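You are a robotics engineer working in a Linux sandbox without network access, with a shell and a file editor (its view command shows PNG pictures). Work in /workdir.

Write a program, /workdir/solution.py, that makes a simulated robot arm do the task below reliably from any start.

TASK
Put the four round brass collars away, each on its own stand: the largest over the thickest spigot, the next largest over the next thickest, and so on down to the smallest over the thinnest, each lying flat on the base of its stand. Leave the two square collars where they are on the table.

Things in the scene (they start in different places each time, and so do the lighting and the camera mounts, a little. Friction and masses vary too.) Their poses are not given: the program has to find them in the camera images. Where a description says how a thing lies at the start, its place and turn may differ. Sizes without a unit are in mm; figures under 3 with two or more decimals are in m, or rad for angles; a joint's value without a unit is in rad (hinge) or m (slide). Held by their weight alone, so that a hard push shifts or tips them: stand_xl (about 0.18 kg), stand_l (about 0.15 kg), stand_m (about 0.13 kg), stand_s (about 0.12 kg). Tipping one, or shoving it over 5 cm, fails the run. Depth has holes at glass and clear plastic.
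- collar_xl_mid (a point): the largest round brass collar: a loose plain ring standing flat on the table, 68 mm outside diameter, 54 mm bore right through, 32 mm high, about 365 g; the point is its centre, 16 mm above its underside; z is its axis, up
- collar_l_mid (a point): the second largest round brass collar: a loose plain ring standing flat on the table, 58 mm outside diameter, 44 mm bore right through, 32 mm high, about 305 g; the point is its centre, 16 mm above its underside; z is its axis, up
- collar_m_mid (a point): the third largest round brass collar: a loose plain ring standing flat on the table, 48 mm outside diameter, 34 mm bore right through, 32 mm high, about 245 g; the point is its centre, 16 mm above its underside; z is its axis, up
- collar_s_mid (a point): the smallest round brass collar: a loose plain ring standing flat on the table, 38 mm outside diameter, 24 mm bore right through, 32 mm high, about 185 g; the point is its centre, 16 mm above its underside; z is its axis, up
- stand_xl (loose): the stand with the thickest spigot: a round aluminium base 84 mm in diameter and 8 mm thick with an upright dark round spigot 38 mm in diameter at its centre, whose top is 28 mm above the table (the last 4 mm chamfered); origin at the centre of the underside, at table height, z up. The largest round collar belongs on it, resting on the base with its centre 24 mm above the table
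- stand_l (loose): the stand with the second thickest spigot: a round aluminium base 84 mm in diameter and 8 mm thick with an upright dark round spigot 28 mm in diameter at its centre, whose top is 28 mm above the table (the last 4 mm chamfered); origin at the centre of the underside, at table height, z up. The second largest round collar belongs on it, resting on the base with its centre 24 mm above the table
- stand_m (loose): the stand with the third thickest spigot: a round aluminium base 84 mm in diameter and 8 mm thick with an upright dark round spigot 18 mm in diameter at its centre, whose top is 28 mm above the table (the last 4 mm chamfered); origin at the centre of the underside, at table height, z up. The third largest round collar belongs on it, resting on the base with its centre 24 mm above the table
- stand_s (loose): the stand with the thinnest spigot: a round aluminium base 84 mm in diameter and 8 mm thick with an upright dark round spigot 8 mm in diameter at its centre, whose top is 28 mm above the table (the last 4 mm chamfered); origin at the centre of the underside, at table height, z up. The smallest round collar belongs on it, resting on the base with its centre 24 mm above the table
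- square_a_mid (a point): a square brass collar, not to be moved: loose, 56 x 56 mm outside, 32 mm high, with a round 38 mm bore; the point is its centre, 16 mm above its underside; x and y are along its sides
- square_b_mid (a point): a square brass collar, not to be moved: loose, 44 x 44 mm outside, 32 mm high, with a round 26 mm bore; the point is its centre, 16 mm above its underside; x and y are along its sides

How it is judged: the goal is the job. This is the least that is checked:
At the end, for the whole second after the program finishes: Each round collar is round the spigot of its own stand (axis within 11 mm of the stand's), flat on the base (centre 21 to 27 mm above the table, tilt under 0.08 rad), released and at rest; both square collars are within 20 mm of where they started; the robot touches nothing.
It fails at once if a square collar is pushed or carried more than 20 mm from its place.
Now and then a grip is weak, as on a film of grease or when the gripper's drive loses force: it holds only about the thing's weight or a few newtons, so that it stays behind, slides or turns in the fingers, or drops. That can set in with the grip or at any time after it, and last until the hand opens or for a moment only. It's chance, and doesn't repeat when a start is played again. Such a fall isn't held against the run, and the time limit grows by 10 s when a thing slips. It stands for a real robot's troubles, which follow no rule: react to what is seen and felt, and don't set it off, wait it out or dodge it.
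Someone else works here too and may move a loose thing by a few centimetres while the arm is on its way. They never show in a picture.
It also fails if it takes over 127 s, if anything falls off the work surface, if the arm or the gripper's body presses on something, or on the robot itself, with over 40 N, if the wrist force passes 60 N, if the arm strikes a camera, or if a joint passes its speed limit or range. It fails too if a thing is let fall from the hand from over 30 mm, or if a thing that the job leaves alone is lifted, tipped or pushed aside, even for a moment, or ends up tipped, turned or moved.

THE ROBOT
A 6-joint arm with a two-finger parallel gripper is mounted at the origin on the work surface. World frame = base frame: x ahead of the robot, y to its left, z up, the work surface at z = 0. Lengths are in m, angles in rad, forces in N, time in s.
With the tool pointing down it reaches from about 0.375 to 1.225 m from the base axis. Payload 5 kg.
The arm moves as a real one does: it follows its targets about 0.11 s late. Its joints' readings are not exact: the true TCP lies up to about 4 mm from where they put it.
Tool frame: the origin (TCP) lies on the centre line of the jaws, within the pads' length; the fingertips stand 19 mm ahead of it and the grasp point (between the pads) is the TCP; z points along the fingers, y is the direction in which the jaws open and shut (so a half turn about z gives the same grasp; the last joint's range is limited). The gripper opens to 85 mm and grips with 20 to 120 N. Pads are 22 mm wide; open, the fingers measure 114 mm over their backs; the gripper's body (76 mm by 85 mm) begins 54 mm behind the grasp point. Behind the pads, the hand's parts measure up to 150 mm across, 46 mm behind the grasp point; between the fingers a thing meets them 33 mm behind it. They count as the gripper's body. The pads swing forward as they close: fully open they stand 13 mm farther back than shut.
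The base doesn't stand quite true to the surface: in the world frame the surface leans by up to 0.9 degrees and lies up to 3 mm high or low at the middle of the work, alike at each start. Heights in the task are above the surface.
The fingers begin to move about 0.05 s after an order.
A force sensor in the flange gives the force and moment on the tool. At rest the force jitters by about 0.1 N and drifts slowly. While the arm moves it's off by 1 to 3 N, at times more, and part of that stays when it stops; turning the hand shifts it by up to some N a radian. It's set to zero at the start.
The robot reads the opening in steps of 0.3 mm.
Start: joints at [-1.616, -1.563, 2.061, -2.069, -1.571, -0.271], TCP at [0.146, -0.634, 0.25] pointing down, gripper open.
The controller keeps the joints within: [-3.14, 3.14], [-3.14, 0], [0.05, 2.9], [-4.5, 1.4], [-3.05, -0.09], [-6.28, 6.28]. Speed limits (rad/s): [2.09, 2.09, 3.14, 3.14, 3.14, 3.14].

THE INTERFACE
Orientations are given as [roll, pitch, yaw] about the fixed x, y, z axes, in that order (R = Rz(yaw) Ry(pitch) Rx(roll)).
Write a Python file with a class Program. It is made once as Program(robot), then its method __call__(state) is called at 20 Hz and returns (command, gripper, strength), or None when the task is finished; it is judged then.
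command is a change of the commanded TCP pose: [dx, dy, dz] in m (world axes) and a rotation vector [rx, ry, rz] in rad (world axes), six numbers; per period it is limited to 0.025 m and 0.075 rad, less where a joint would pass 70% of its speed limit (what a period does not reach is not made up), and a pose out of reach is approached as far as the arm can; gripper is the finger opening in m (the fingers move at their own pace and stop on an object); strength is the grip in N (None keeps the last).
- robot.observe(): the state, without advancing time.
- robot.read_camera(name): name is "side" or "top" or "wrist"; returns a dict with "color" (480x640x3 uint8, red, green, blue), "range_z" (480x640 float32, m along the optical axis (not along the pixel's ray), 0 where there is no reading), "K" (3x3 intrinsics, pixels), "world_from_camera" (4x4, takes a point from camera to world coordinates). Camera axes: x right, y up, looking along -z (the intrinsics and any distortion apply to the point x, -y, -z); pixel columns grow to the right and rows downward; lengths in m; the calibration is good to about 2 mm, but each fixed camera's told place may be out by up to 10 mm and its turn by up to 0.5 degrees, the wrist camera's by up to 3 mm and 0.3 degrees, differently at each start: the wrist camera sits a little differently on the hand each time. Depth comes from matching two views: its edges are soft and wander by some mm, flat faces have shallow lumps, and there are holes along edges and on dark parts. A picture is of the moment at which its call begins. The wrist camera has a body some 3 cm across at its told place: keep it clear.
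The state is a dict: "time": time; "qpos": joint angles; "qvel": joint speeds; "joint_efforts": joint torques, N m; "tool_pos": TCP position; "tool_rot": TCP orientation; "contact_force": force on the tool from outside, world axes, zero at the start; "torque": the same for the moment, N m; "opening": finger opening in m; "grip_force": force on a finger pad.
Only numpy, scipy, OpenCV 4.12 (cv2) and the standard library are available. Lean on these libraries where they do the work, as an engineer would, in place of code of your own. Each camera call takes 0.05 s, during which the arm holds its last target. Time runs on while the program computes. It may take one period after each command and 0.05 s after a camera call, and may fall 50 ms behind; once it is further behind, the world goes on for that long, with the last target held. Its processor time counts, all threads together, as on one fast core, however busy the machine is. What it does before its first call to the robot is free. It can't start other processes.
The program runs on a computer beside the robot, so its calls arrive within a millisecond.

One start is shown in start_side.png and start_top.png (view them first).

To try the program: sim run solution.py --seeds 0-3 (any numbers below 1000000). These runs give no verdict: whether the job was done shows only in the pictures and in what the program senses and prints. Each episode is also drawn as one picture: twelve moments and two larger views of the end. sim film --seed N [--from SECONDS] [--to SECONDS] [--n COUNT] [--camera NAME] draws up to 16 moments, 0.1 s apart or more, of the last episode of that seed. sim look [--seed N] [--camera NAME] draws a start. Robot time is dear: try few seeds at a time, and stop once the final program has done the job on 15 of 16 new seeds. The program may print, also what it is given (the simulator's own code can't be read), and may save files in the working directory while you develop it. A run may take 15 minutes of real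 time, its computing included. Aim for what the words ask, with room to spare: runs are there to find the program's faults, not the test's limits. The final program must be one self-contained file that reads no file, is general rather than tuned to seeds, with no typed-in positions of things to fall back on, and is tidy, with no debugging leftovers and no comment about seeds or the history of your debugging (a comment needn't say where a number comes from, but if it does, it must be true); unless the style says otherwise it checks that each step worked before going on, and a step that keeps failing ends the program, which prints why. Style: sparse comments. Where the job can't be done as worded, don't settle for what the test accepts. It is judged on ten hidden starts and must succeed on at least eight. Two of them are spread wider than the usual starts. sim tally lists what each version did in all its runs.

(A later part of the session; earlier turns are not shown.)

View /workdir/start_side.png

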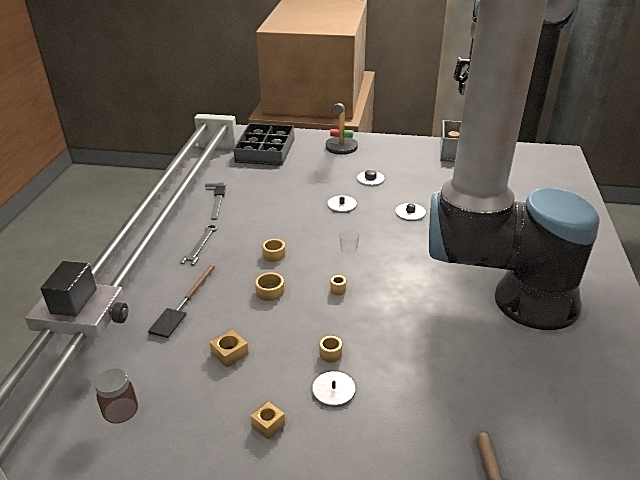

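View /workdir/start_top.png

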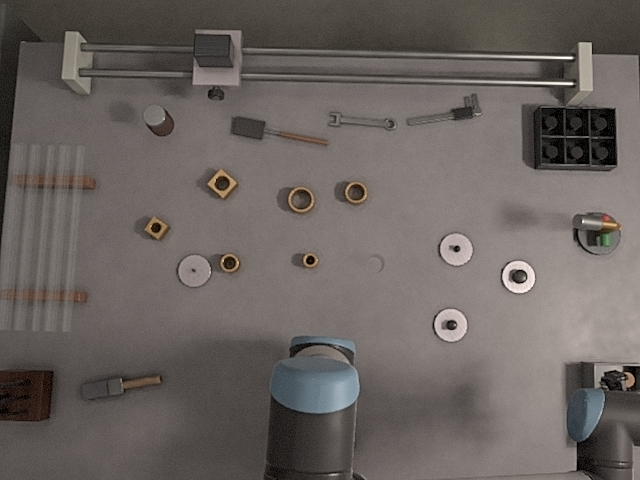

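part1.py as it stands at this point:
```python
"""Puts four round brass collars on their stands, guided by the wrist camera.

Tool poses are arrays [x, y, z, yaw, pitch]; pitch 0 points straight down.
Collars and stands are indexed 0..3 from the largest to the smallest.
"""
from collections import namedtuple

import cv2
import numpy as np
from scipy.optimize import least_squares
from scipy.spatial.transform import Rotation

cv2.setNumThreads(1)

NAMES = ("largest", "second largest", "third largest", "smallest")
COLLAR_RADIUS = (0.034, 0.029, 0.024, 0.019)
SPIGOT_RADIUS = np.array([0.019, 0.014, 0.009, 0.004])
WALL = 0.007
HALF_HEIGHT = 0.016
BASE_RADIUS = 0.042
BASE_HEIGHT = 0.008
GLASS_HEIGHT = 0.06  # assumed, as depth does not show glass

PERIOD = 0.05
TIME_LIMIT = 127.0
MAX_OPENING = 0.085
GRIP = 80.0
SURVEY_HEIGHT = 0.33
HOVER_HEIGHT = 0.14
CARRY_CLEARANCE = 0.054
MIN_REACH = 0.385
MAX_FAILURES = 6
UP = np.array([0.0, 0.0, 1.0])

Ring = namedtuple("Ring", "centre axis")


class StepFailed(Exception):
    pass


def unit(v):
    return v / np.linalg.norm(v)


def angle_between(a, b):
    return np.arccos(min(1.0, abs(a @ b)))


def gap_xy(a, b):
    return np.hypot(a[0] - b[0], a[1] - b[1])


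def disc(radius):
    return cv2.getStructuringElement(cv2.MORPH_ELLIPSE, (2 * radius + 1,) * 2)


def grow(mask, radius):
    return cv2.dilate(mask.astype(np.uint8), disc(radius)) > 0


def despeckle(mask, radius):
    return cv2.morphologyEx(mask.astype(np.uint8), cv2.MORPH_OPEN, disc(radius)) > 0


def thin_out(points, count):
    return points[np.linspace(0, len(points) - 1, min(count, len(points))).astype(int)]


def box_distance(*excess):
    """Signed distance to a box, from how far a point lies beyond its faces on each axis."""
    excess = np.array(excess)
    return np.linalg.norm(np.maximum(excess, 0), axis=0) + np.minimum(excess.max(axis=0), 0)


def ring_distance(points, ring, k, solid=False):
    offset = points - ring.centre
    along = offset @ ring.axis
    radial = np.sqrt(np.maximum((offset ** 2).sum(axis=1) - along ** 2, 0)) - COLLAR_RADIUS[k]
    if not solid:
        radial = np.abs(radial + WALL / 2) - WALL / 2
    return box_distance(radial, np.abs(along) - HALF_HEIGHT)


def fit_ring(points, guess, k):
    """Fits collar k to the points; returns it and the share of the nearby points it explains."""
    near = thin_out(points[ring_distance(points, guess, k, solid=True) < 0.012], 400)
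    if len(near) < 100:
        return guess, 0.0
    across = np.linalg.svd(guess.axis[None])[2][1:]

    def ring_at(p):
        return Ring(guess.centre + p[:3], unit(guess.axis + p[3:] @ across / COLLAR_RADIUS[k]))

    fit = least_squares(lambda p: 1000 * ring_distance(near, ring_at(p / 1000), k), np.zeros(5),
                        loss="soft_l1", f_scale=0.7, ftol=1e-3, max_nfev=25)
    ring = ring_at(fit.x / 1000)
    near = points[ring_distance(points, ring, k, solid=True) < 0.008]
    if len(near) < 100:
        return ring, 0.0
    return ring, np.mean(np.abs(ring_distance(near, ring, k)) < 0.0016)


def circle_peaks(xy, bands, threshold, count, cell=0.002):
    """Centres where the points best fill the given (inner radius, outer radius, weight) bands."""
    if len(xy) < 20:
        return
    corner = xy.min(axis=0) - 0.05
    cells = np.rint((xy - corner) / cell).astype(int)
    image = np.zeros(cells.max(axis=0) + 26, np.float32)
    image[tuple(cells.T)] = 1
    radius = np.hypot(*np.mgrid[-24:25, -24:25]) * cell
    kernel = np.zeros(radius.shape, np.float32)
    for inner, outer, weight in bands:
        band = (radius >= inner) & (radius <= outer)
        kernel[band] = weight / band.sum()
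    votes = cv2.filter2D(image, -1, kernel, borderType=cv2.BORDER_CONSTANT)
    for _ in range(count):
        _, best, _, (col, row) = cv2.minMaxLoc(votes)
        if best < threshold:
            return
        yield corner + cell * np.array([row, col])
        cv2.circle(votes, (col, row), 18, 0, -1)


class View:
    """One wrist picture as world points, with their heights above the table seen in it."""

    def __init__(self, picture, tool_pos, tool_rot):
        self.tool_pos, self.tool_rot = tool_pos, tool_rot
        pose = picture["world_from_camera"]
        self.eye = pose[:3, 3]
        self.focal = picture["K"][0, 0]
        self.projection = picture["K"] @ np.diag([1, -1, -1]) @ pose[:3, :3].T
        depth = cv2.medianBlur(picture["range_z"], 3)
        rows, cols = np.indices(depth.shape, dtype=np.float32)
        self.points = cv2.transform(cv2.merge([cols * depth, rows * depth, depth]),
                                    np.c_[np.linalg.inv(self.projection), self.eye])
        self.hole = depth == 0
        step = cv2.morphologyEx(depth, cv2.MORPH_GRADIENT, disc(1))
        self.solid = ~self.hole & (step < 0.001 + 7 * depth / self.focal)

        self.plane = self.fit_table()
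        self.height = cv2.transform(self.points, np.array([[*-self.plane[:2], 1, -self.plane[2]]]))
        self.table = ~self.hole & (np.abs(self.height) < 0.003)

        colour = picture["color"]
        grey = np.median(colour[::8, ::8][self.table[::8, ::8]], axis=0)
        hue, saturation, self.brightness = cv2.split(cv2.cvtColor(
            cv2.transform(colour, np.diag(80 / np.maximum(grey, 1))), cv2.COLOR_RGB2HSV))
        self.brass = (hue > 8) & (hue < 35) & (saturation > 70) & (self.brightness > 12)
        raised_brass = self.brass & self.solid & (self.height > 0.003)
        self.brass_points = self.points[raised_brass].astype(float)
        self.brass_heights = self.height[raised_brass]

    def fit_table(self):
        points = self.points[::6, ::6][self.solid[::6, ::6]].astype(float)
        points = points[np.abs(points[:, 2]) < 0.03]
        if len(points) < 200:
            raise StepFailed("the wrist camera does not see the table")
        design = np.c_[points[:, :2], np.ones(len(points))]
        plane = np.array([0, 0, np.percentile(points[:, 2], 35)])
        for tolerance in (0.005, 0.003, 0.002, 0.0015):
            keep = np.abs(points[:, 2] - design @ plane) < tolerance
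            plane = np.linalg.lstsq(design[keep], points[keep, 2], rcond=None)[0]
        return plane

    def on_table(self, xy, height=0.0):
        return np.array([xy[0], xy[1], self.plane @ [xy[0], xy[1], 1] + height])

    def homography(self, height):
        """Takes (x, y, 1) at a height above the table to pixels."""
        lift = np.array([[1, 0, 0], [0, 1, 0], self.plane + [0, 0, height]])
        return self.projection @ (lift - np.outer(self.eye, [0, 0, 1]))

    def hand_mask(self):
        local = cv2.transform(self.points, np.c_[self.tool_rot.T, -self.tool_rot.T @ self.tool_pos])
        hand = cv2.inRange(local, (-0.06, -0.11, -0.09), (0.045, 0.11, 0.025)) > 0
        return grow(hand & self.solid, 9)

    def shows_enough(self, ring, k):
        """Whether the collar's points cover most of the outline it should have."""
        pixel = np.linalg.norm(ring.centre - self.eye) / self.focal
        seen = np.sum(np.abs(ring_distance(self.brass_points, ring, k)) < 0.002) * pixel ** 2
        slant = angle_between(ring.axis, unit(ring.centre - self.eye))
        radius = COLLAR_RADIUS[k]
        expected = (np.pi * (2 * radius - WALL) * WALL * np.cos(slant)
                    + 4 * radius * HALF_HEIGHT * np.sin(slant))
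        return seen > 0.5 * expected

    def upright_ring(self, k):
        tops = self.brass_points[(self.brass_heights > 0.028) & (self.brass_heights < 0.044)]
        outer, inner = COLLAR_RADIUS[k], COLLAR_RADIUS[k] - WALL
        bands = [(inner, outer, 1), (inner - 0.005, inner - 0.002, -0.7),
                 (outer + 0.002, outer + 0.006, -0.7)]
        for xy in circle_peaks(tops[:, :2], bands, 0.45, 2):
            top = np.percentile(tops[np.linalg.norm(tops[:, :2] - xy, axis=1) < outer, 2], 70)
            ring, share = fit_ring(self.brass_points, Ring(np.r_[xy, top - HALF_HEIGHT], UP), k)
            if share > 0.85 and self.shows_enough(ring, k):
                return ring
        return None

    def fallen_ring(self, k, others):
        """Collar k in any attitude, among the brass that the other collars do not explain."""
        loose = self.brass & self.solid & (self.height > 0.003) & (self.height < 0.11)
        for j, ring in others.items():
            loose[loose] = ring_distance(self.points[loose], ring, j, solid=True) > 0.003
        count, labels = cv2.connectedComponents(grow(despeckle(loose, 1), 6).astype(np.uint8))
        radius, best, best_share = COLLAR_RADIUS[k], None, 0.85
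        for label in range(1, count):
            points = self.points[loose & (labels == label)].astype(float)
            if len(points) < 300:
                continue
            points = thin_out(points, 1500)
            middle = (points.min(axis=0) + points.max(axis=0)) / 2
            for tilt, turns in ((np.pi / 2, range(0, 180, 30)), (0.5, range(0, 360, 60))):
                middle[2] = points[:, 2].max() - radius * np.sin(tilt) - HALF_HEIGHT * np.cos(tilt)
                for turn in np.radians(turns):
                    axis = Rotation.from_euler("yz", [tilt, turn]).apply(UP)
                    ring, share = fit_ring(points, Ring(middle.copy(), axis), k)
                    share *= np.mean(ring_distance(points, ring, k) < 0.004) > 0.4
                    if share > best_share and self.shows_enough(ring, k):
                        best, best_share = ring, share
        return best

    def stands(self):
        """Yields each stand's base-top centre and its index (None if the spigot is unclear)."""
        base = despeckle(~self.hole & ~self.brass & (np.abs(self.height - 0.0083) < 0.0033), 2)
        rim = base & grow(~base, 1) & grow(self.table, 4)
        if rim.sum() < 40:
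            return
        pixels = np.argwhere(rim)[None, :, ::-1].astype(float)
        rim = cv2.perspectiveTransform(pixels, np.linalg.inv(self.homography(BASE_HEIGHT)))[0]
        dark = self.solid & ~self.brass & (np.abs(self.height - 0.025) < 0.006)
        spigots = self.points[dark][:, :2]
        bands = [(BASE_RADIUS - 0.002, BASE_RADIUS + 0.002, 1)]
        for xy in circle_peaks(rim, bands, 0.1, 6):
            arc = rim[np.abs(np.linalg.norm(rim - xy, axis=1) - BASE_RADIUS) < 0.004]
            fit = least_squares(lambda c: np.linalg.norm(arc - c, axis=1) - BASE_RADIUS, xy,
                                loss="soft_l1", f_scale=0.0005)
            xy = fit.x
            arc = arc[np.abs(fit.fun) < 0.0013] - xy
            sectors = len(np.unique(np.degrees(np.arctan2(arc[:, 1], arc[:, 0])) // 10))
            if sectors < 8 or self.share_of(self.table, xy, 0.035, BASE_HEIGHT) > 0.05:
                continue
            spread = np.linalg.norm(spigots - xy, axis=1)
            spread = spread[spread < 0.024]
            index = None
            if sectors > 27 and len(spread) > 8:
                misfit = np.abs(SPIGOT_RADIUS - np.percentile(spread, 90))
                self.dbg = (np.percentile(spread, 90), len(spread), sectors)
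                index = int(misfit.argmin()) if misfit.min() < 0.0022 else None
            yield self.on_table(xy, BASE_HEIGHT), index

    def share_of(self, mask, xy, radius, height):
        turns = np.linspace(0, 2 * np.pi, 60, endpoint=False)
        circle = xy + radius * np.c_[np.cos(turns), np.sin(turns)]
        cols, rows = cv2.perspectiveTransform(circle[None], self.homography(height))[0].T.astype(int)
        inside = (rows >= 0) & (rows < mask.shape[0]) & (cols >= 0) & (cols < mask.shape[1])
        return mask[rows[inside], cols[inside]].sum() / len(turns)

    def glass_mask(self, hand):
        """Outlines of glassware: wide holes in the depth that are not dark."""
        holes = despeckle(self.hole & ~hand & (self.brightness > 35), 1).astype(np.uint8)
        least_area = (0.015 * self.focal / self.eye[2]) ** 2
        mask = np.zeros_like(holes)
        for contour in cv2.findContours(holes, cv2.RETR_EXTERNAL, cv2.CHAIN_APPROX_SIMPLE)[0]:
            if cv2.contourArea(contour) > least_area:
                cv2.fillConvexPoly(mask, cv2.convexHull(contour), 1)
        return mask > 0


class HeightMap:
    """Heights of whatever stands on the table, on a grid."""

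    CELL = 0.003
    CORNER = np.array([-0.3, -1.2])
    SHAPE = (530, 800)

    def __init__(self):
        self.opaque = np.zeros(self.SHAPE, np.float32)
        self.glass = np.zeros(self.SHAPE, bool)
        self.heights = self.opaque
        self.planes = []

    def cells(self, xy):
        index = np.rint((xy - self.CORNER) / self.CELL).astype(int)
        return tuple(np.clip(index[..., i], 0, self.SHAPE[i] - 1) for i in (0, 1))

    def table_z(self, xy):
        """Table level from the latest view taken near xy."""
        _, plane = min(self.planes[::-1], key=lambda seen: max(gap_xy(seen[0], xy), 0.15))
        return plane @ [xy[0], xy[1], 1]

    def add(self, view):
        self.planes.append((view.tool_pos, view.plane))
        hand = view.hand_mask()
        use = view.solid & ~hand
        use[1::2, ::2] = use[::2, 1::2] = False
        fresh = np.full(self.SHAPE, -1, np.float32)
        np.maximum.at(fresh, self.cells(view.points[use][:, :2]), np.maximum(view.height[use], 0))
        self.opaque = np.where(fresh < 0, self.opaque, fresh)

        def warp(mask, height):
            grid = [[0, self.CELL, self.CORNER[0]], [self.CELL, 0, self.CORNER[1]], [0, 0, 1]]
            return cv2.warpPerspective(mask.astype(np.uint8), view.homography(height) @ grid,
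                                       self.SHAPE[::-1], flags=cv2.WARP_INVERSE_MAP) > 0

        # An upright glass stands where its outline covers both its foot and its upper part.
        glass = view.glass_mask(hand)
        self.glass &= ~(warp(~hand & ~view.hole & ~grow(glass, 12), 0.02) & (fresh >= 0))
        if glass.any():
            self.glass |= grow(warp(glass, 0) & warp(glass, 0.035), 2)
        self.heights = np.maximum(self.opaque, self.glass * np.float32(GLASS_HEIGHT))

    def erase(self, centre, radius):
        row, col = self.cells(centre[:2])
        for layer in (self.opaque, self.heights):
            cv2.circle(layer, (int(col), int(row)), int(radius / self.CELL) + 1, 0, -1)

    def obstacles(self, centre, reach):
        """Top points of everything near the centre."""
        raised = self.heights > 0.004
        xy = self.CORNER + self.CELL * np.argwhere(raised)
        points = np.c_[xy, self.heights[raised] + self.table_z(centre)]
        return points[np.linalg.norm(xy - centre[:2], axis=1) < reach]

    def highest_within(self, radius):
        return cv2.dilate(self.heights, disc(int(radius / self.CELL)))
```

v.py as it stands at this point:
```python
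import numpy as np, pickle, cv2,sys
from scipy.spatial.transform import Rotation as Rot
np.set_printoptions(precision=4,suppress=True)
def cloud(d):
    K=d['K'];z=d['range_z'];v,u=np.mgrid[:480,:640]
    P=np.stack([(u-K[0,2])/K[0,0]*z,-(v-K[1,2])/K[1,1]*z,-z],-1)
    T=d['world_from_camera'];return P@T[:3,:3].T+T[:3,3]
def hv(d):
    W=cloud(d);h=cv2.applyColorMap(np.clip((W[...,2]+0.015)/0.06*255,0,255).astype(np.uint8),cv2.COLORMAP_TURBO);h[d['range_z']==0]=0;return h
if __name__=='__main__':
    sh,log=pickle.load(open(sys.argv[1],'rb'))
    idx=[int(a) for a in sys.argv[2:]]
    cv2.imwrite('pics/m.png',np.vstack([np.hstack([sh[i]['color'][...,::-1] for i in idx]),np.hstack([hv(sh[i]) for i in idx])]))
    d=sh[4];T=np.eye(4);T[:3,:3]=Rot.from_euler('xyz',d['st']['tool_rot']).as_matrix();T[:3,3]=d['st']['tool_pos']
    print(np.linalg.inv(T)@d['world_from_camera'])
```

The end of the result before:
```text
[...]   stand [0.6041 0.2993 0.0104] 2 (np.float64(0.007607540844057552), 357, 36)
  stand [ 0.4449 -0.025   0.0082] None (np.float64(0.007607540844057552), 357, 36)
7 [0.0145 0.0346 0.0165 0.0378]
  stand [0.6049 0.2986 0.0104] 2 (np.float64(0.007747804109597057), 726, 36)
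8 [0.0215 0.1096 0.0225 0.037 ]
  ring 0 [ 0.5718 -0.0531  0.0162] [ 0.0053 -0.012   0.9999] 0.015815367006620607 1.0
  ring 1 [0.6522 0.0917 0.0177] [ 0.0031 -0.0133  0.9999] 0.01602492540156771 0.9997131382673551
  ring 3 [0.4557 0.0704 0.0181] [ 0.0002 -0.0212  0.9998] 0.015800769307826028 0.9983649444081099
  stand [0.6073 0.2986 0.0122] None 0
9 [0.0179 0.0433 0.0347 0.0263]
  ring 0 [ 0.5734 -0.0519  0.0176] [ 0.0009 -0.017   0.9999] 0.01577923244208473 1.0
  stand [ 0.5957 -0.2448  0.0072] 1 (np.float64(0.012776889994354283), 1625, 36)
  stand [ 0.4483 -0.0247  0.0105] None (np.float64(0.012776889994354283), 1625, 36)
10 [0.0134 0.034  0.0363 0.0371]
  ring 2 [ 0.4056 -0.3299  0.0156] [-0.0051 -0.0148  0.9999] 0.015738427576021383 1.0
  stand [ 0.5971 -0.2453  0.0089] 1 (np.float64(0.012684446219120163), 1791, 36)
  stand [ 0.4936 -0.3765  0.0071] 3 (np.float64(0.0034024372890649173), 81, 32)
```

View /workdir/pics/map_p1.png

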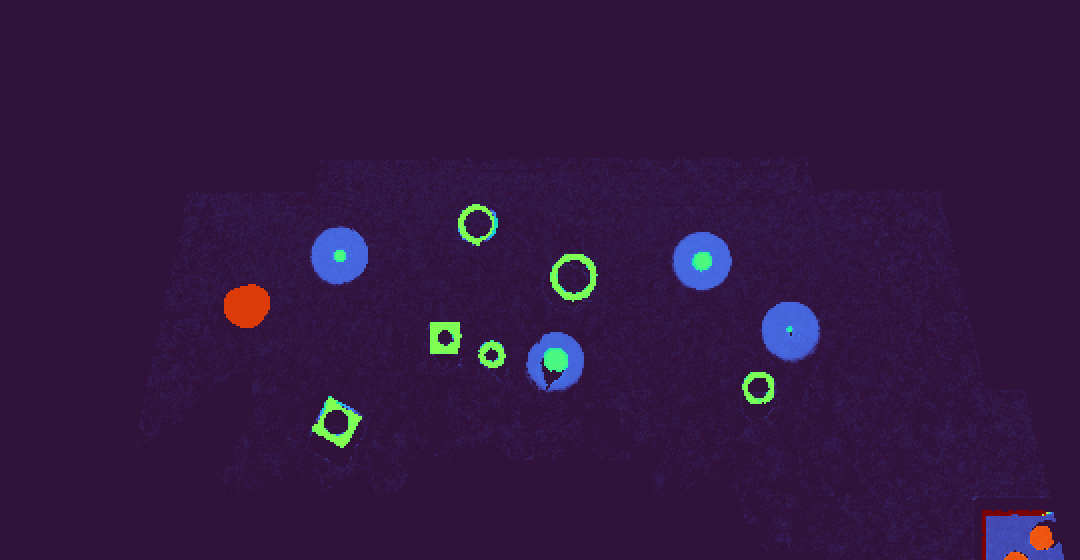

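```bash
cd /workdir; python3 - <<'EOF'
s=open('part1.py').read()
old=s[s.index("            spread = np.linalg.norm(spigots - xy, axis=1)"):s.index("            yield self.on_table(xy, BASE_HEIGHT), index")]
s=s.replace(old,'''            spread = np.linalg.norm(spigots - xy, axis=1)
            spread = spread[spread < 0.024]
            covered = np.sum(np.linalg.norm(self.brass_points[:, :2] - xy, axis=1) < 0.03) > 20
            index = None
            if sectors >= 18 and len(spread) > 8 and not covered:
                misfit = np.abs(SPIGOT_RADIUS - np.percentile(spread, 90) / 0.9)
                index = int(misfit.argmin()) if misfit.min() < 0.002 else None
''')
s=s[:s.index("\n    def highest_within")]
s+='''
    def free_room(self):
        """Distance from each cell to the nearest thing."""
        free = (self.heights <= 0.004).astype(np.uint8)
        return cv2.distanceTransform(free, cv2.DIST_L2, 5) * self.CELL
'''
s=s.replace("from scipy.spatial.transform","from scipy.spatial.distance import cdist\nfrom scipy.spatial.transform")
s=s.replace('''class StepFailed(Exception):
    pass
''','''class StepFailed(Exception):
    pass


class Slipped(StepFailed):
    pass
''')
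open('part1.py','w').write(s)
EOF
cat > part2.py <<'EOF'


def rotation(pose):
    return Rotation.from_euler("xyz", [np.pi, pose[4], pose[3]])


def azimuth(point):
    return np.arctan2(point[1], point[0])


def shifted(pose, offset):
    return pose + np.r_[offset, 0, 0]


def backed_off(pose, distance):
    return shifted(pose, rotation(pose).apply([0, 0, -distance]))


def within_reach(pose):
    return MIN_REACH < np.hypot(*backed_off(pose, 0.28)[:2]) < 1.15


def fingertip(opening):
    """How far the fingertips stand ahead of the TCP."""
    return 0.019 - 0.013 * (opening / MAX_OPENING) ** 2


def loose_opening(k):
    return min(MAX_OPENING, 2 * COLLAR_RADIUS[k] + 0.018)


def half_extent(ring, k, direction):
    tilt = angle_between(ring.axis, direction)
    return HALF_HEIGHT * np.cos(tilt) + COLLAR_RADIUS[k] * np.sin(tilt)


def hand_clearance(pose, obstacles, k):
    """Least distance from the obstacles to what the hand sweeps going in to collar k."""
    if len(obstacles) == 0:
        return np.inf
    x, y, z = rotation(pose).inv().apply(obstacles - pose[:3]).T
    jaw = loose_opening(k) / 2
    parts = (  # middle and half size along x, half size along y, forward end
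        (0.0, 0.012, jaw + 0.0145, fingertip(2 * COLLAR_RADIUS[k])),
        (0.0, 0.016, jaw + 0.024, -0.024),
        (0.0, 0.020, 0.075, -0.040),
        (0.0, 0.038, 0.043, -0.054),
        (0.070, 0.030, 0.035, -0.100),
    )
    return min(box_distance(np.abs(x - middle) - half_x, np.abs(y) - half_y, z - end).min()
               for middle, half_x, half_y, end in parts)


class Program:
    def __init__(self, robot):
        self.robot = robot
        self.state = robot.observe()
        self.pose = np.r_[self.state["tool_pos"], self.state["tool_rot"][2], 0.0]
        self.sent = self.measured()
        self.opening = MAX_OPENING
        self.map = HeightMap()
        self.rings = {}
        self.stands = {}
        self.seated = set()
        self.holding = None
        self.in_hand = None
        self.steps = self.run()

    def __call__(self, state):
        self.state = state
        return next(self.steps, None)

    def report(self, message):
        print(f"{self.state['time']:6.1f} s: {message}")

    # Motion

    def measured(self):
        return np.array(self.state["tool_pos"]), Rotation.from_euler("xyz", self.state["tool_rot"])

    def command(self, pose):
        position, turn = self.sent
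        self.pose, self.sent = pose, (pose[:3], rotation(pose))
        step = np.r_[pose[:3] - position, (self.sent[1] * turn.inv()).as_rotvec()]
        return step, self.opening, GRIP

    def wait(self, seconds):
        for _ in range(round(seconds / PERIOD)):
            yield self.command(self.pose)

    def come_to_rest(self):
        yield from self.wait(0.15)
        for _ in range(20):
            if np.abs(self.state["qvel"]).max() < 0.012:
                return
            yield from self.wait(PERIOD)

    def settle(self):
        """Waits for the arm to arrive, making up what the controller left out."""
        for _ in range(5):
            yield from self.come_to_rest()
            position, turn = self.measured()
            if (np.linalg.norm(position - self.pose[:3]) < 0.001
                    and (turn * rotation(self.pose).inv()).magnitude() < 0.01):
                return
            self.sent = position, turn
        raise StepFailed("the arm does not reach its target")

    def halt(self):
        yield self.command(np.r_[self.state["tool_pos"], self.pose[3:]])

    def follow(self, path, speed, force_limit=np.inf, watch=False):
        """Runs smoothly along a path at up to the speed; returns whether a force stopped it."""
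        length = np.linalg.norm(np.diff(path[:, :3], axis=0), axis=1).sum()
        turn = np.abs(path[-1, 3:] - path[0, 3:]).sum()
        duration = max(1.57 * length / speed, 1.57 * turn / 1.3, 2.0 * np.sqrt(length), PERIOD)
        ticks = int(np.ceil(duration / PERIOD))
        knots = np.linspace(0, 1, len(path))
        tare = np.array(self.state["contact_force"])
        for tick in range(1, ticks + 1):
            share = (1 - np.cos(np.pi * tick / ticks)) / 2
            yield self.command(np.array([np.interp(share, knots, column) for column in path.T]))
            if np.linalg.norm(self.state["contact_force"] - tare) > force_limit:
                yield from self.halt()
                return True
            if self.holding is not None:
                self.feel_grip()
                if watch and tick % 5 == 0:
                    self.watch_grip()
        return False

    def move(self, goal, speed=0.3, **checks):
        return (yield from self.follow(np.array([self.pose, goal]), speed, **checks))

    def approach(self, goal, speed):
        """A guarded move; returns whether it touched something."""
        touched = yield from self.move(goal, speed, force_limit=10.0)
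        if not touched:
            yield from self.settle()
        return touched

    def rise(self, height, **checks):
        climb = self.map.table_z(self.pose) + height - self.pose[2]
        if climb > 0.001:
            yield from self.move(shifted(self.pose, climb * UP), 0.2, **checks)

    def set_fingers(self, opening):
        self.opening = opening
        for _ in range(30):
            if abs(self.state["opening"] - opening) < 0.002:
                return
            yield from self.wait(PERIOD)
        raise StepFailed("the fingers do not open")

    def plan_route(self, goal):
        """A route to the goal that keeps over free table, and the height of what it passes."""
        share = np.linspace(0, 1, 25)[:, None]
        ends = np.array([[np.hypot(*p[:2]), azimuth(p)] for p in (self.pose, goal)])
        radius, angle = (ends[0] + share * (ends[1] - ends[0])).T
        direct = np.c_[radius * np.cos(angle), radius * np.sin(angle)]
        chord = goal[:2] - self.pose[:2]
        side = np.array([-chord[1], chord[0]]) * min(1, 0.4 / (np.linalg.norm(chord) + 1e-6))
        bends = np.linspace(-0.9, 0.9, 7) if self.holding is not None else [0]
        routes = [direct + 3 * share * (1 - share) * (a + (b - a) * share) * side
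                  for a in bends for b in bends]

        things = self.map.obstacles(self.pose, np.inf)
        things[:, 2] -= self.map.table_z(self.pose)
        tall = thin_out(things[things[:, 2] > 0.043], 2000)
        room = self.map.free_room()
        best = None
        for route in routes:
            reach = np.linalg.norm(route, axis=1)
            if reach.min() < min(MIN_REACH, ends[:, 0].min()) - 0.001:
                continue
            distance = cdist(tall[:, :2], route).min(axis=1)
            highest = max(tall[distance < 0.07, 2].max(initial=0),
                          tall[distance < 0.13, 2].max(initial=0) - 0.055)
            length = np.linalg.norm(np.diff(route, axis=0), axis=1).sum()
            crowding = np.clip(1 - room[self.map.cells(route)] / 0.06, 0, 1).mean()
            cost = length * (1 + 6 * crowding) + 15 * max(highest - 0.04, 0)
            if best is None or cost < best[0]:
                best = cost, route, highest
        return best[1:]

    def travel(self, goal, watch=False):
        """Goes to the goal, or to above it if the way there needs more height."""
        route, highest = self.plan_route(goal)
        hang = fingertip(0)
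        if max(abs(self.pose[4]), abs(goal[4])) > 0.2:
            hang = 0.06
        elif self.holding is not None:
            hang = self.in_hand.centre[2] + half_extent(self.in_hand, self.holding, UP)
        height = hang + max(CARRY_CLEARANCE, highest + 0.014)
        yield from self.rise(height, watch=watch)
        end = goal.copy()
        end[2] = max(goal[2], self.map.table_z(goal) + height)
        path = np.linspace(self.pose, end, len(route))
        path[:, :2] = route
        yield from self.follow(path, 0.4 if self.holding is None else 0.25, watch=watch)
        yield from self.settle()

    # Sensing

    def view(self):
        self.state = self.robot.observe()
        position, turn = self.measured()
        return View(self.robot.read_camera("wrist"), position, turn.as_matrix())

    def look(self, collars=()):
        """Updates the map, the stands and the given collars; returns those seen of each."""
        view = self.view()
        if self.holding is not None:
            self.measure_in_hand(view)
        stands_seen = set()
        for centre, k in view.stands():
            if k is None:
                k = min(self.stands, key=lambda j: gap_xy(self.stands[j], centre), default=None)
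                if k is None or k in stands_seen or gap_xy(self.stands[k], centre) > 0.065:
                    continue
            if k in self.stands and gap_xy(self.stands[k], centre) > 0.008:
                self.report(f"the {NAMES[k]} collar's stand has moved")
                self.map.erase(self.stands[k], BASE_RADIUS)
            self.stands[k] = centre
            stands_seen.add(k)
        rings_seen = set()
        for k in collars:
            ring = view.upright_ring(k)
            if ring is not None:
                self.note_ring(k, ring, view)
                rings_seen.add(k)
        self.map.add(view)
        return view, rings_seen, stands_seen

    def note_ring(self, k, ring, view):
        if k in self.rings and gap_xy(self.rings[k].centre, ring.centre) > 0.008:
            self.map.erase(self.rings[k].centre, COLLAR_RADIUS[k] + 0.003)
        self.rings[k] = ring
        self.seated.discard(k)
        height = ring.centre[2] - view.on_table(ring.centre)[2]
        if (k in self.stands and gap_xy(self.stands[k], ring.centre) < 0.0105
                and abs(height - BASE_HEIGHT - HALF_HEIGHT) < 0.002
                and angle_between(ring.axis, unit(np.r_[-view.plane[:2], 1])) < 0.06):
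            self.seated.add(k)

    def look_for(self, k):
        """Looks for collar k in any attitude; returns whether it is in view."""
        view, seen, _ = self.look([k])
        if k in seen:
            return True
        ring, share = fit_ring(view.brass_points, self.rings[k], k)
        if share < 0.85 or not view.shows_enough(ring, k):
            ring = view.fallen_ring(k, {j: r for j, r in self.rings.items() if j != k})
        if ring is not None:
            self.note_ring(k, ring, view)
        return ring is not None

    def measure_in_hand(self, view):
        """Updates the held collar's pose in the tool frame."""
        k = self.holding
        points = (view.brass_points - view.tool_pos) @ view.tool_rot
        points = points[np.abs(points[:, 1]) < COLLAR_RADIUS[k] + 0.005]
        for slide, turn in ((0, 0), (0.012, 0), (0.006, 0.5), (0.006, -0.5), (0.022, 0)):
            axis = Rotation.from_euler("y", turn).apply(self.in_hand.axis)
            ring, share = fit_ring(points, Ring(self.in_hand.centre + slide * UP, axis), k)
            if share > 0.8:
                self.in_hand = ring
                return True
        return False

    def feel_grip(self):
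        if self.state["opening"] < 2 * COLLAR_RADIUS[self.holding] - 0.005:
            raise Slipped("it has left the fingers")

    def watch_grip(self):
        self.measure_in_hand(self.view())
        if (np.linalg.norm(self.in_hand.centre - self.as_gripped.centre) > 0.004
                or angle_between(self.in_hand.axis, self.as_gripped.axis) > 0.15):
            raise Slipped("it is slipping in the fingers")

    def sweep(self, radius, angles, done=lambda: False):
        for angle in np.radians(angles):
            yield from self.rise(HOVER_HEIGHT)
            yield from self.travel(np.array([radius * np.cos(angle), radius * np.sin(angle),
                                             SURVEY_HEIGHT, angle + np.pi / 2, 0]))
            self.look(range(4))
            if done():
                return

    def survey(self):
        def complete():
            return len(self.rings) == len(self.stands) == 4

        yield from self.sweep(0.65, range(-54, 55, 18))
        for radius, angles in ((0.6, range(81, -82, -18)), (0.9, range(-45, 46, 15))):
            if not complete():
                yield from self.sweep(radius, angles, complete)
        if not complete():
            raise StepFailed(f"found {len(self.rings)} round collars and {len(self.stands)} stands")

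    def vantage(self, point, height, offset=(0, 0)):
        xy = point[:2] + offset
        xy = xy * max(1, (MIN_REACH + 0.01) / np.linalg.norm(xy))
        return np.r_[xy, self.map.table_z(xy) + height, self.pose[3], 0]

    def find_collar(self, k):
        """Searches ever farther around the place where collar k was last known to be."""
        last = self.rings[k].centre
        around = [(0.2 * np.cos(a), 0.2 * np.sin(a)) for a in np.arange(5) * 0.4 * np.pi]
        for height, offset in [(0.16, (0, 0)), (0.3, (0, 0))] + [(0.3, xy) for xy in around]:
            yield from self.travel(self.vantage(last, height, offset))
            if self.look_for(k):
                return
        raise StepFailed("it is nowhere to be seen")

    # Choosing hand poses

    def best_pose(self, centre, options, obstacles, k):
        """Among (pose, penalty) options, the pose with most room for the hand, and that room."""
        best, best_room, best_score = None, -np.inf, -np.inf
        for pose, penalty in options:
            if within_reach(pose):
                room = hand_clearance(pose, obstacles, k)
                score = (min(room, 0.02) - penalty - 0.002 * abs(pose[3] - self.pose[3])
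                         - 0.001 * abs(pose[3] - azimuth(centre)))
                if score > best_score:
                    best, best_room, best_score = pose, room, score
        return best, best_room

    def yaws(self, centre):
        yaws = self.pose[3] + np.radians(np.arange(-360, 361, 7.5))
        return yaws[np.abs(yaws - azimuth(centre)) <= np.pi]

    def plan_grasp(self, k):
        ring = self.rings[k]
        axis = ring.axis * np.copysign(1, ring.axis[2])
        upright = axis[2] > np.cos(0.08)
        obstacles = self.map.obstacles(ring.centre, 0.11 if upright else 0.2)
        obstacles = obstacles[ring_distance(obstacles, ring, k, solid=True) > 0.007]
        options = []
        for yaw in self.yaws(ring.centre):
            ahead, across, up = Rotation.from_euler("z", -yaw).apply(UP if upright else axis)
            lean = np.arctan2(ahead, up)
            lean -= np.pi * (lean > 1.2)
            if abs(across) < 0.25:
                pitch = np.clip(lean, -0.87, 0.6)
                for bite in (0.008, 0.002) if pitch == lean else (0.004,):
                    pose = backed_off(np.r_[ring.centre, yaw, pitch],
                                      fingertip(2 * COLLAR_RADIUS[k]) - bite)
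                    options.append((pose, 0.008 - bite + 0.05 * abs(across)))
        pose, room = self.best_pose(ring.centre, options, thin_out(obstacles, 800), k)
        if room < 0.002:
            raise StepFailed("there is no room for the fingers beside it")
        return pose

    def resting_pose(self, support, yaw):
        """The tool pose that stands the held collar upright on the support point."""
        x, _, z = self.in_hand.axis * np.copysign(1, -self.in_hand.axis[2])
        pitch = np.arctan2(-x, -z)
        pose = np.r_[support + HALF_HEIGHT * UP, yaw, np.clip(pitch, -0.9, 0.8) * (abs(pitch) > 0.04)]
        return shifted(pose, -rotation(pose).apply(self.in_hand.centre))

    def plan_release(self, support, ignore_within=0.0):
        obstacles = self.map.obstacles(support, 0.2)
        obstacles = obstacles[np.linalg.norm(obstacles[:, :2] - support[:2], axis=1) > ignore_within]
        options = [(self.resting_pose(support, yaw), 0) for yaw in self.yaws(support)]
        return self.best_pose(support, options, thin_out(obstacles, 1200), self.holding)

    # Steps of the job

    def held_ring(self):
        position, turn = self.measured()
        return Ring(position + turn.apply(self.in_hand.centre), turn.apply(self.in_hand.axis))

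    def reach_for(self, k):
        """Brings the open fingers round collar k; returns False if it was not where expected."""
        self.opening = loose_opening(k)
        yield from self.travel(backed_off(self.plan_grasp(k), 0.115))
        if not self.look_for(k):
            yield from self.find_collar(k)
            return False
        grasp = self.plan_grasp(k)
        if abs(grasp[3] - self.pose[3]) > 0.3 or gap_xy(backed_off(grasp, 0.115), self.pose) > 0.02:
            return False
        standoff = 0.022 + half_extent(self.rings[k], k, rotation(grasp).apply(UP))
        for distance, speed in ((standoff, 0.2), (0, 0.06)):
            expected = self.rings[k].centre
            if (yield from self.approach(backed_off(grasp, distance), speed)):
                raise StepFailed("the fingers touched something on the way down")
            if not self.look_for(k) or np.linalg.norm(self.rings[k].centre - expected) > 0.005:
                self.report(f"the {NAMES[k]} collar has moved")
                yield from self.move(backed_off(grasp, 0.115), 0.2)
                return False
            grasp = shifted(grasp, self.rings[k].centre - expected)
        return True

    def pick(self, k):
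        for _ in range(5):
            if (yield from self.reach_for(k)):
                break
        else:
            raise StepFailed("it does not stay where it was seen")
        diameter = 2 * COLLAR_RADIUS[k]
        self.opening = diameter - 0.015
        openings = []
        for _ in range(30):
            yield from self.wait(PERIOD)
            openings.append(self.state["opening"])
            if len(openings) >= 6 and np.ptp(openings[-4:]) < 0.0004:
                break
        if abs(self.state["opening"] - diameter) > 0.004:
            raise StepFailed(f"the fingers closed to {1000 * self.state['opening']:.0f} mm")
        position, turn = self.measured()
        ring = self.rings[k]
        self.holding = k
        self.in_hand = Ring(turn.inv().apply(ring.centre - position), turn.inv().apply(ring.axis))
        self.measure_in_hand(self.view())
        self.as_gripped = self.in_hand
        self.map.erase(ring.centre, COLLAR_RADIUS[k] + 0.005)
        yield from self.move(shifted(self.pose, 0.01 * UP), 0.05)
        yield from self.come_to_rest()
        self.watch_grip()

    def lower(self, rest):
        """Lowers the held collar until it bears; returns False if it met something too early."""
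        if (yield from self.approach(shifted(rest, 0.002 * UP), 0.05)):
            return self.pose[2] < rest[2] + 0.005
        tare = self.state["contact_force"][2]
        while self.pose[2] > rest[2] - 0.003:
            yield self.command(shifted(self.pose, -0.0003 * UP))
            if self.state["contact_force"][2] - tare > 2.0:
                yield from self.halt()
                break
        return True

    def let_go(self, k):
        if self.holding is not None:
            self.rings[k] = self.held_ring()
            self.holding = None
        yield from self.set_fingers(max(loose_opening(k) - 0.003, self.state["opening"]))
        yield from self.move(backed_off(self.pose, 0.045), 0.15)

    def line_up(self, k):
        """Brings collar k just above its spigot; returns the pose to lower it to, or None."""
        rest, room = self.plan_release(self.stands[k], BASE_RADIUS + 0.006)
        if room < 0.002:
            raise StepFailed("there is no room for the fingers at its stand")
        yield from self.travel(rest, watch=True)
        for height in (0.035, 0.028, None):
            expected = self.stands[k]
            if k not in self.look()[2]:
                behind = -0.06 * np.array([np.cos(self.pose[3]), np.sin(self.pose[3])])
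                yield from self.travel(self.vantage(expected, 0.11, behind), watch=True)
                if k not in self.look()[2]:
                    raise StepFailed("its stand is not to be seen")
                return None
            if gap_xy(self.stands[k], expected) > 0.008:
                return None
            rest = self.resting_pose(self.stands[k], rest[3])
            if height is None or (height < 0.03 and gap_xy(rest, self.pose) < 0.0015):
                return rest
            if (yield from self.approach(shifted(rest, height * UP), 0.1)):
                return None

    def place(self, k):
        for _ in range(5):
            rest = yield from self.line_up(k)
            if rest is not None and (yield from self.lower(rest)):
                yield from self.let_go(k)
                return
        raise StepFailed("it does not go over its spigot")

    def put_aside(self, k):
        """Stands the held collar on the nearest free piece of table."""
        self.measure_in_hand(self.view())
        ring = self.held_ring()
        if ring.centre[2] - half_extent(ring, k, UP) - self.map.table_z(ring.centre) < 0.003:
            return
        grid = np.mgrid[-0.24:0.241:0.015, -0.24:0.241:0.015].reshape(2, -1).T
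        spots = ring.centre[:2] + grid[np.argsort(np.linalg.norm(grid, axis=1))]
        spots = spots[self.map.free_room()[self.map.cells(spots)] > COLLAR_RADIUS[k] + 0.012]
        for xy in spots[:40]:
            support = np.r_[xy, self.map.table_z(xy)]
            rest, room = self.plan_release(support)
            if room > 0.006:
                break
        else:
            raise StepFailed("there is no free place to put it down")
        if gap_xy(rest, self.pose) > 0.006 or np.abs(rest[3:] - self.pose[3:]).max() > 0.2:
            yield from self.travel(rest)
        yield from self.approach(shifted(self.resting_pose(support, rest[3]), 0.015 * UP), 0.15)
        self.measure_in_hand(self.view())
        yield from self.lower(self.resting_pose(support, rest[3]))

    def recover(self, k):
        """Gets the hand empty and clear after a failed step, and finds the collar again."""
        yield from self.come_to_rest()
        if self.holding is not None:
            try:
                self.feel_grip()
                yield from self.put_aside(k)
            except Slipped:
                yield from self.come_to_rest()
        yield from self.let_go(k)
        yield from self.find_collar(k)

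    def put_away(self, k):
        yield from self.pick(k)
        if abs(self.resting_pose(self.stands[k], 0)[4]) > 0.3:
            yield from self.put_aside(k)
            yield from self.let_go(k)
            yield from self.find_collar(k)
            yield from self.pick(k)
        yield from self.place(k)
        yield from self.find_collar(k)
        if k not in self.seated:
            raise StepFailed("it does not lie flat on its stand")
        self.report(f"the {NAMES[k]} collar is on its stand")

    def inspect(self):
        """Looks once more at every collar."""
        unseen = set(range(4))
        while unseen and self.state["time"] < TIME_LIMIT - 10:
            k = min(unseen, key=lambda j: gap_xy(self.rings[j].centre, self.pose))
            yield from self.travel(self.vantage(self.rings[k].centre, 0.25))
            seen = self.look(unseen)[1]
            if k not in seen:
                yield from self.find_collar(k)
            unseen -= seen | {k}

    def run(self):
        failures = [0] * 4
        try:
            yield from self.survey()
            while len(self.seated) < 4:
                k = min(set(range(4)) - self.seated,
                        key=lambda j: gap_xy(self.rings[j].centre, self.pose) + 0.1 * failures[j] ** 3)
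                try:
                    yield from self.put_away(k)
                except StepFailed as failure:
                    self.report(f"trouble with the {NAMES[k]} collar: {failure}")
                    failures[k] += 1
                    yield from self.recover(k)
                    if failures[k] >= MAX_FAILURES:
                        raise StepFailed(f"the {NAMES[k]} collar keeps failing: {failure}")
                if len(self.seated) == 4:
                    yield from self.inspect()
            self.report("all four collars are on their stands")
        except StepFailed as failure:
            self.report(f"giving up: {failure}")
EOF
cat > devtail.py <<'EOF'


# ---- development logging (not part of the solution) ----
import pickle, os, zlib
_Base = Program
class _Tap:
    def __init__(s, r): s.r=r; s.shots=[]
    def observe(s): return s.r.observe()
    def read_camera(s,n):
        st=s.r.observe(); d=s.r.read_camera(n); d['name']=n; d['st']=st; s.shots.append(d); return d
class Program(_Base):
    def __init__(s, robot):
        s.log=[]; s.events=[]; s.tap=_Tap(robot); super().__init__(s.tap)
    def measure_in_hand(s, view):
        ok=super().measure_in_hand(view)
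        s.events.append((s.state['time'],'hand',ok,s.in_hand.centre,s.in_hand.axis))
        if not ok: print(f"{s.state['time']:.2f} DEV in-hand fit failed")
        return ok
    def note_ring(s,k,ring,view):
        old=s.rings.get(k)
        super().note_ring(k,ring,view)
        s.events.append((s.state['time'],'ring',k,ring.centre,ring.axis))
        if old is not None and gap_xy(old.centre,ring.centre)>0.008: print(f"{s.state['time']:.2f} DEV ring {k} shifted {1000*gap_xy(old.centre,ring.centre):.0f} mm, axis z {ring.axis[2]:.2f}")
        s.q=getattr(s,'q',{}); s.q[k]=(round(1000*gap_xy(s.stands.get(k,UP),ring.centre),1), round(1000*(ring.centre[2]-view.on_table(ring.centre)[2]),1))
    def best_pose(s,c,o,ob,k):
        p,r=super().best_pose(c,o,ob,k); s.minroom=min(getattr(s,'minroom',1),r)
        s.events.append((s.state['time'],'plan',k,p,r)); return p,r
    def __call__(s, st):
        try: out=super().__call__(st)
        except Exception:
            import traceback; print(traceback.format_exc()); out=None
        s.log.append((st,s.pose.copy(),s.opening,s.holding))
        if out is None:
            print('DEV offset/height mm',{k:tuple(map(float,v)) for k,v in sorted(getattr(s,'q',{}).items())},'min room',round(1000*getattr(s,'minroom',0),1))
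            n=f"/workdir/data/r{len(os.listdir('/workdir/data'))}_{os.getpid()}_{int(abs(s.tap.shots[0]['color'].sum()))%10000}.pkl"
            pickle.dump((s.tap.shots,s.log,s.events,s.map.heights),open(n,'wb')); print('DEV',n)
        return out
EOF
cat part1.py part2.py > solution.py; cat solution.py devtail.py > dev.py; df -h /workdir | tail -1; sim run dev.py --seeds 0
```

```text
/dev/vda        252G  1.7G   80G   3% /
seed 0: stopped at 0.00 s: the program stopped with an error, or used up its computing time (0.0 s)
  peaks (forces smoothed over 0.04 s; joint_speed as a share of its limit): {'wrist_N': 0.0, 'joint_speed': 0.0}
  printed:
    Traceback (most recent call last):
      File "/workdir/dev.py", line 921, in __call__
        n=f"/workdir/data/r{len(os.listdir('/workdir/data'))}_{os.getpid()}_{int(abs(s.tap.shots[0]['color'].sum()))%10000}.pkl"
                                                                                     ~~~~~~~~~~~^^^
    IndexError: list index out of range
    Traceback (most recent call last):
      File "/workdir/dev.py", line 915, in __call__
        try: out=super().__call__(st)
                 ~~~~~~~~~~~~~~~~^^^^
      File "/workdir/dev.py", line 407, in __call__
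        return next(self.steps, None)
      File "/workdir/dev.py", line 870, in run
        yield from self.survey()
      File "/workdir/dev.py", line 630, in survey
        yield from self.sweep(0.65, range(-54, 55, 18))
      File "/workdir/dev.py", line 619, in sweep
        yield from self.rise(HOVER_HEIGHT)
      File "/workdir/dev.py", line 479, in rise
        climb = self.map.table_z(self.pose) + height - self.pose[2]
                ~~~~~~~~~~~~~~~~^^^^^^^^^^^
      File "/workdir/dev.py", line 297, in table_z
        _, plane = min(self.planes[::-1], key=lambda seen: max(gap_xy(seen[0], xy), 0.15))
                   ~~~^^^^^^^^^^^^^^^^^^^^^^^^^^^^^^^^^^^^^^^^^^^^^^^^^^^^^^^^^^^^^^^^^^^^
    ValueError: min() iterable argument is empty
    
    DEV offset/height mm {} min room 0
1 run
```

```bash
cd /workdir; python3 - <<'EOF'
s=open('solution.py').read()
s=s.replace("        yield from self.sweep(0.65, range(-54, 55, 18))","        self.look()\n        yield from self.sweep(0.65, range(-54, 55, 18))")
open('solution.py','w').write(s)
EOF
rm part1.py part2.py; wc -l solution.py; cat solution.py devtail.py > dev.py; sim run dev.py --seeds 0
```

```text
887 solution.py
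seed 0: stopped at 74.11 s: the program stopped with an error, or used up its computing time (74.11 s, 0.31 s of it while the program computed)
  peaks (forces smoothed over 0.04 s; joint_speed as a share of its limit): {'wrist_N': 22.8, 'joint_speed': 0.33}
  printed:
    Traceback (most recent call last):
      File "/workdir/dev.py", line 923, in __call__
        pickle.dump((s.tap.shots,s.log,s.events,s.map.heights),open(n,'wb')); print('DEV',n)
        ~~~~~~~~~~~^^^^^^^^^^^^^^^^^^^^^^^^^^^^^^^^^^^^^^^^^^^^^^^^^^^^^^^^^
    OSError: [Errno 27] File too large
      25.6 s: the smallest collar is on its stand
      29.7 s: trouble with the third largest collar: it is slipping in the fingers
      44.8 s: the third largest collar is on its stand
      56.7 s: the second largest collar is on its stand
      66.5 s: the largest collar is on its stand
      74.1 s: all four collars are on their stands
    DEV offset/height mm {0: (1.2, 23.9), 1: (1.5, 23.2), 2: (0.4, 23.8), 3: (0.4, 23.8)} min room 22.2
seed 0 drawn, picture: /workdir/pics/film_4_0.png
1 run
```

View /workdir/pics/film_4_0.png

```bash
cd /workdir; ls -la data; wc -l solution.py; sed -n 1,40p solution.py | head -60
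```

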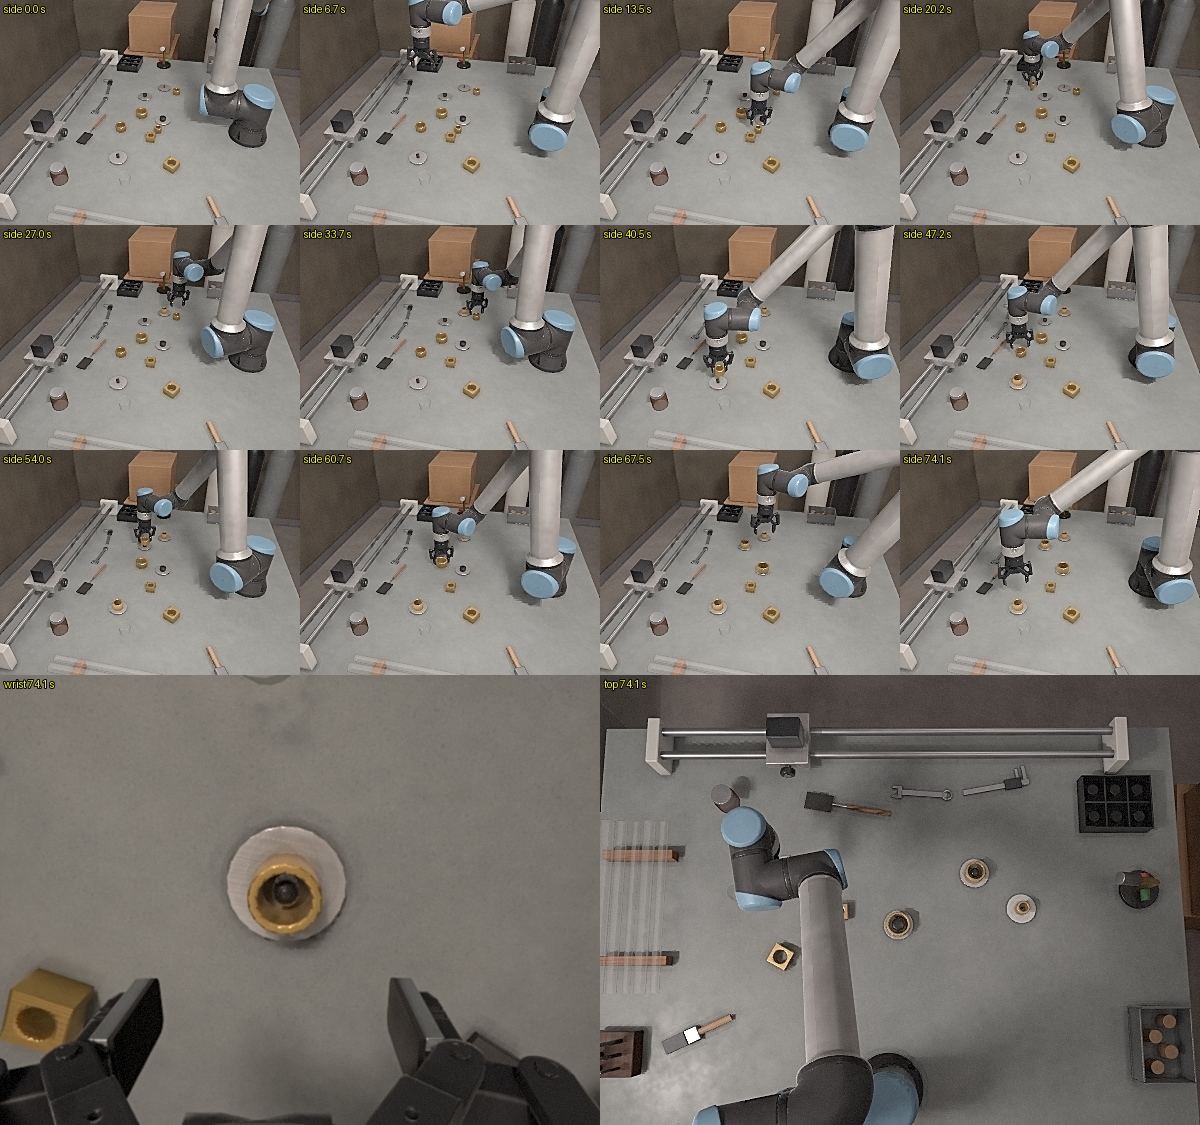

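```text
total 120384
drwxr-xr-x 2 agent agent     4096 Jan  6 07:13 .
drwxr-xr-x 4 agent agent     4096 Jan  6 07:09 ..
-rw-r--r-- 1 agent agent 28074166 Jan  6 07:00 p0.pkl
-rw-r--r-- 1 agent agent 28074166 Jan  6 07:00 p1.pkl
-rw-r--r-- 1 agent agent 67108864 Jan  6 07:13 r2_4087_3516.pkl
887 solution.py
"""Puts four round brass collars on their stands, guided by the wrist camera.

Tool poses are arrays [x, y, z, yaw, pitch]; pitch 0 points straight down.
Collars and stands are indexed 0..3 from the largest to the smallest.
"""
from collections import namedtuple

import cv2
import numpy as np
from scipy.optimize import least_squares
from scipy.spatial.distance import cdist
from scipy.spatial.transform import Rotation

cv2.setNumThreads(1)

NAMES = ("largest", "second largest", "third largest", "smallest")
COLLAR_RADIUS = (0.034, 0.029, 0.024, 0.019)
SPIGOT_RADIUS = np.array([0.019, 0.014, 0.009, 0.004])
WALL = 0.007
HALF_HEIGHT = 0.016
BASE_RADIUS = 0.042
BASE_HEIGHT = 0.008
GLASS_HEIGHT = 0.06  # assumed, as depth does not show glass

PERIOD = 0.05
TIME_LIMIT = 127.0
MAX_OPENING = 0.085
GRIP = 80.0
SURVEY_HEIGHT = 0.33
HOVER_HEIGHT = 0.14
CARRY_CLEARANCE = 0.054
MIN_REACH = 0.385
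MAX_FAILURES = 6
UP = np.array([0.0, 0.0, 1.0])

Ring = namedtuple("Ring", "centre axis")


class StepFailed(Exception):
    pass
```

```bash
cd /workdir; rm data/r2*; python3 - <<'EOF'
s=open('devtail.py').read()
s=s.replace("pickle.dump((s.tap.shots,s.log","""shots=s.tap.shots
            if s.marks: shots=sorted(shots,key=lambda d:min(abs(d['st']['time']-m-0.5) for m in s.marks))
            shots=sorted(shots[:30 if s.marks else 8],key=lambda d:d['st']['time'])
            for d in shots: d['range_z']=(d['range_z']*20000).clip(0,65535).astype(np.uint16)
            pickle.dump((shots,s.log""")
s=s.replace("s.log=[]; s.events=[];","s.log=[]; s.events=[]; s.marks=[];")
s=s.replace("    def measure_in_hand","""    def report(s,m):
        if 'on its stand' not in m and 'all four' not in m or 'trouble' in m: s.marks.append(s.state['time'])
        super().report(m)
    def measure_in_hand""",1)
open('devtail.py','w').write(s)
EOF
cat solution.py devtail.py > dev.py; sim run dev.py --seeds 1-3
```

```text
seed 1: ran (59.13 s, 0.28 s of it while the program computed)
  peaks (forces smoothed over 0.04 s; joint_speed as a share of its limit): {'wrist_N': 20.11, 'joint_speed': 0.35}
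  printed:
      22.2 s: the second largest collar is on its stand
      32.7 s: the smallest collar is on its stand
      42.4 s: the largest collar is on its stand
      54.0 s: the third largest collar is on its stand
      57.8 s: all four collars are on their stands
    DEV offset/height mm {0: (1.1, 23.8), 1: (0.7, 23.9), 2: (0.1, 23.7), 3: (0.4, 23.8)} min room 22.5
    DEV /workdir/data/r2_9135_172.pkl
seed 2: ran (72.68 s, 0.23 s of it while the program computed)
  peaks (forces smoothed over 0.04 s; joint_speed as a share of its limit): {'wrist_N': 19.98, 'joint_speed': 0.36}; upsets: ['collar_xl was moved 19 mm at 16.3 s']
  printed:
      23.6 s: the second largest collar is on its stand
      38.1 s: the smallest collar is on its stand
      51.5 s: the third largest collar is on its stand
    53.77 DEV ring 0 shifted 22 mm, axis z 1.00
      63.2 s: the largest collar is on its stand
      71.3 s: all four collars are on their stands
    DEV offset/height mm {0: (1.1, 23.8), 1: (0.1, 23.7), 2: (0.4, 23.8), 3: (0.7, 23.8)} min room 20.1
    DEV /workdir/data/r3_9134_2551.pkl
seed 3: ran (79.05 s, 0.3 s of it while the program computed)
  peaks (forces smoothed over 0.04 s; joint_speed as a share of its limit): {'wrist_N': 24.18, 'joint_speed': 0.39}; upsets: ['collar_xl was moved 25 mm at 12.7 s']
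  printed:
      25.3 s: the smallest collar is on its stand
    28.18 DEV ring 0 shifted 23 mm, axis z 1.00
      32.7 s: trouble with the largest collar: it has left the fingers
    34.48 DEV ring 0 shifted 12 mm, axis z 1.00
      47.2 s: the largest collar is on its stand
      60.6 s: the second largest collar is on its stand
      75.9 s: the third largest collar is on its stand
      77.7 s: all four collars are on their stands
    DEV offset/height mm {0: (0.6, 23.7), 1: (0.9, 23.8), 2: (0.2, 23.7), 3: (1.8, 24.0)} min room 14.7
    DEV /workdir/data/r4_9138_622.pkl
seed 1 drawn, picture: /workdir/pics/film_7_1.png
seed 2 drawn, picture: /workdir/pics/film_7_2.png
seed 3 drawn, picture: /workdir/pics/film_7_3.png
3 run
```

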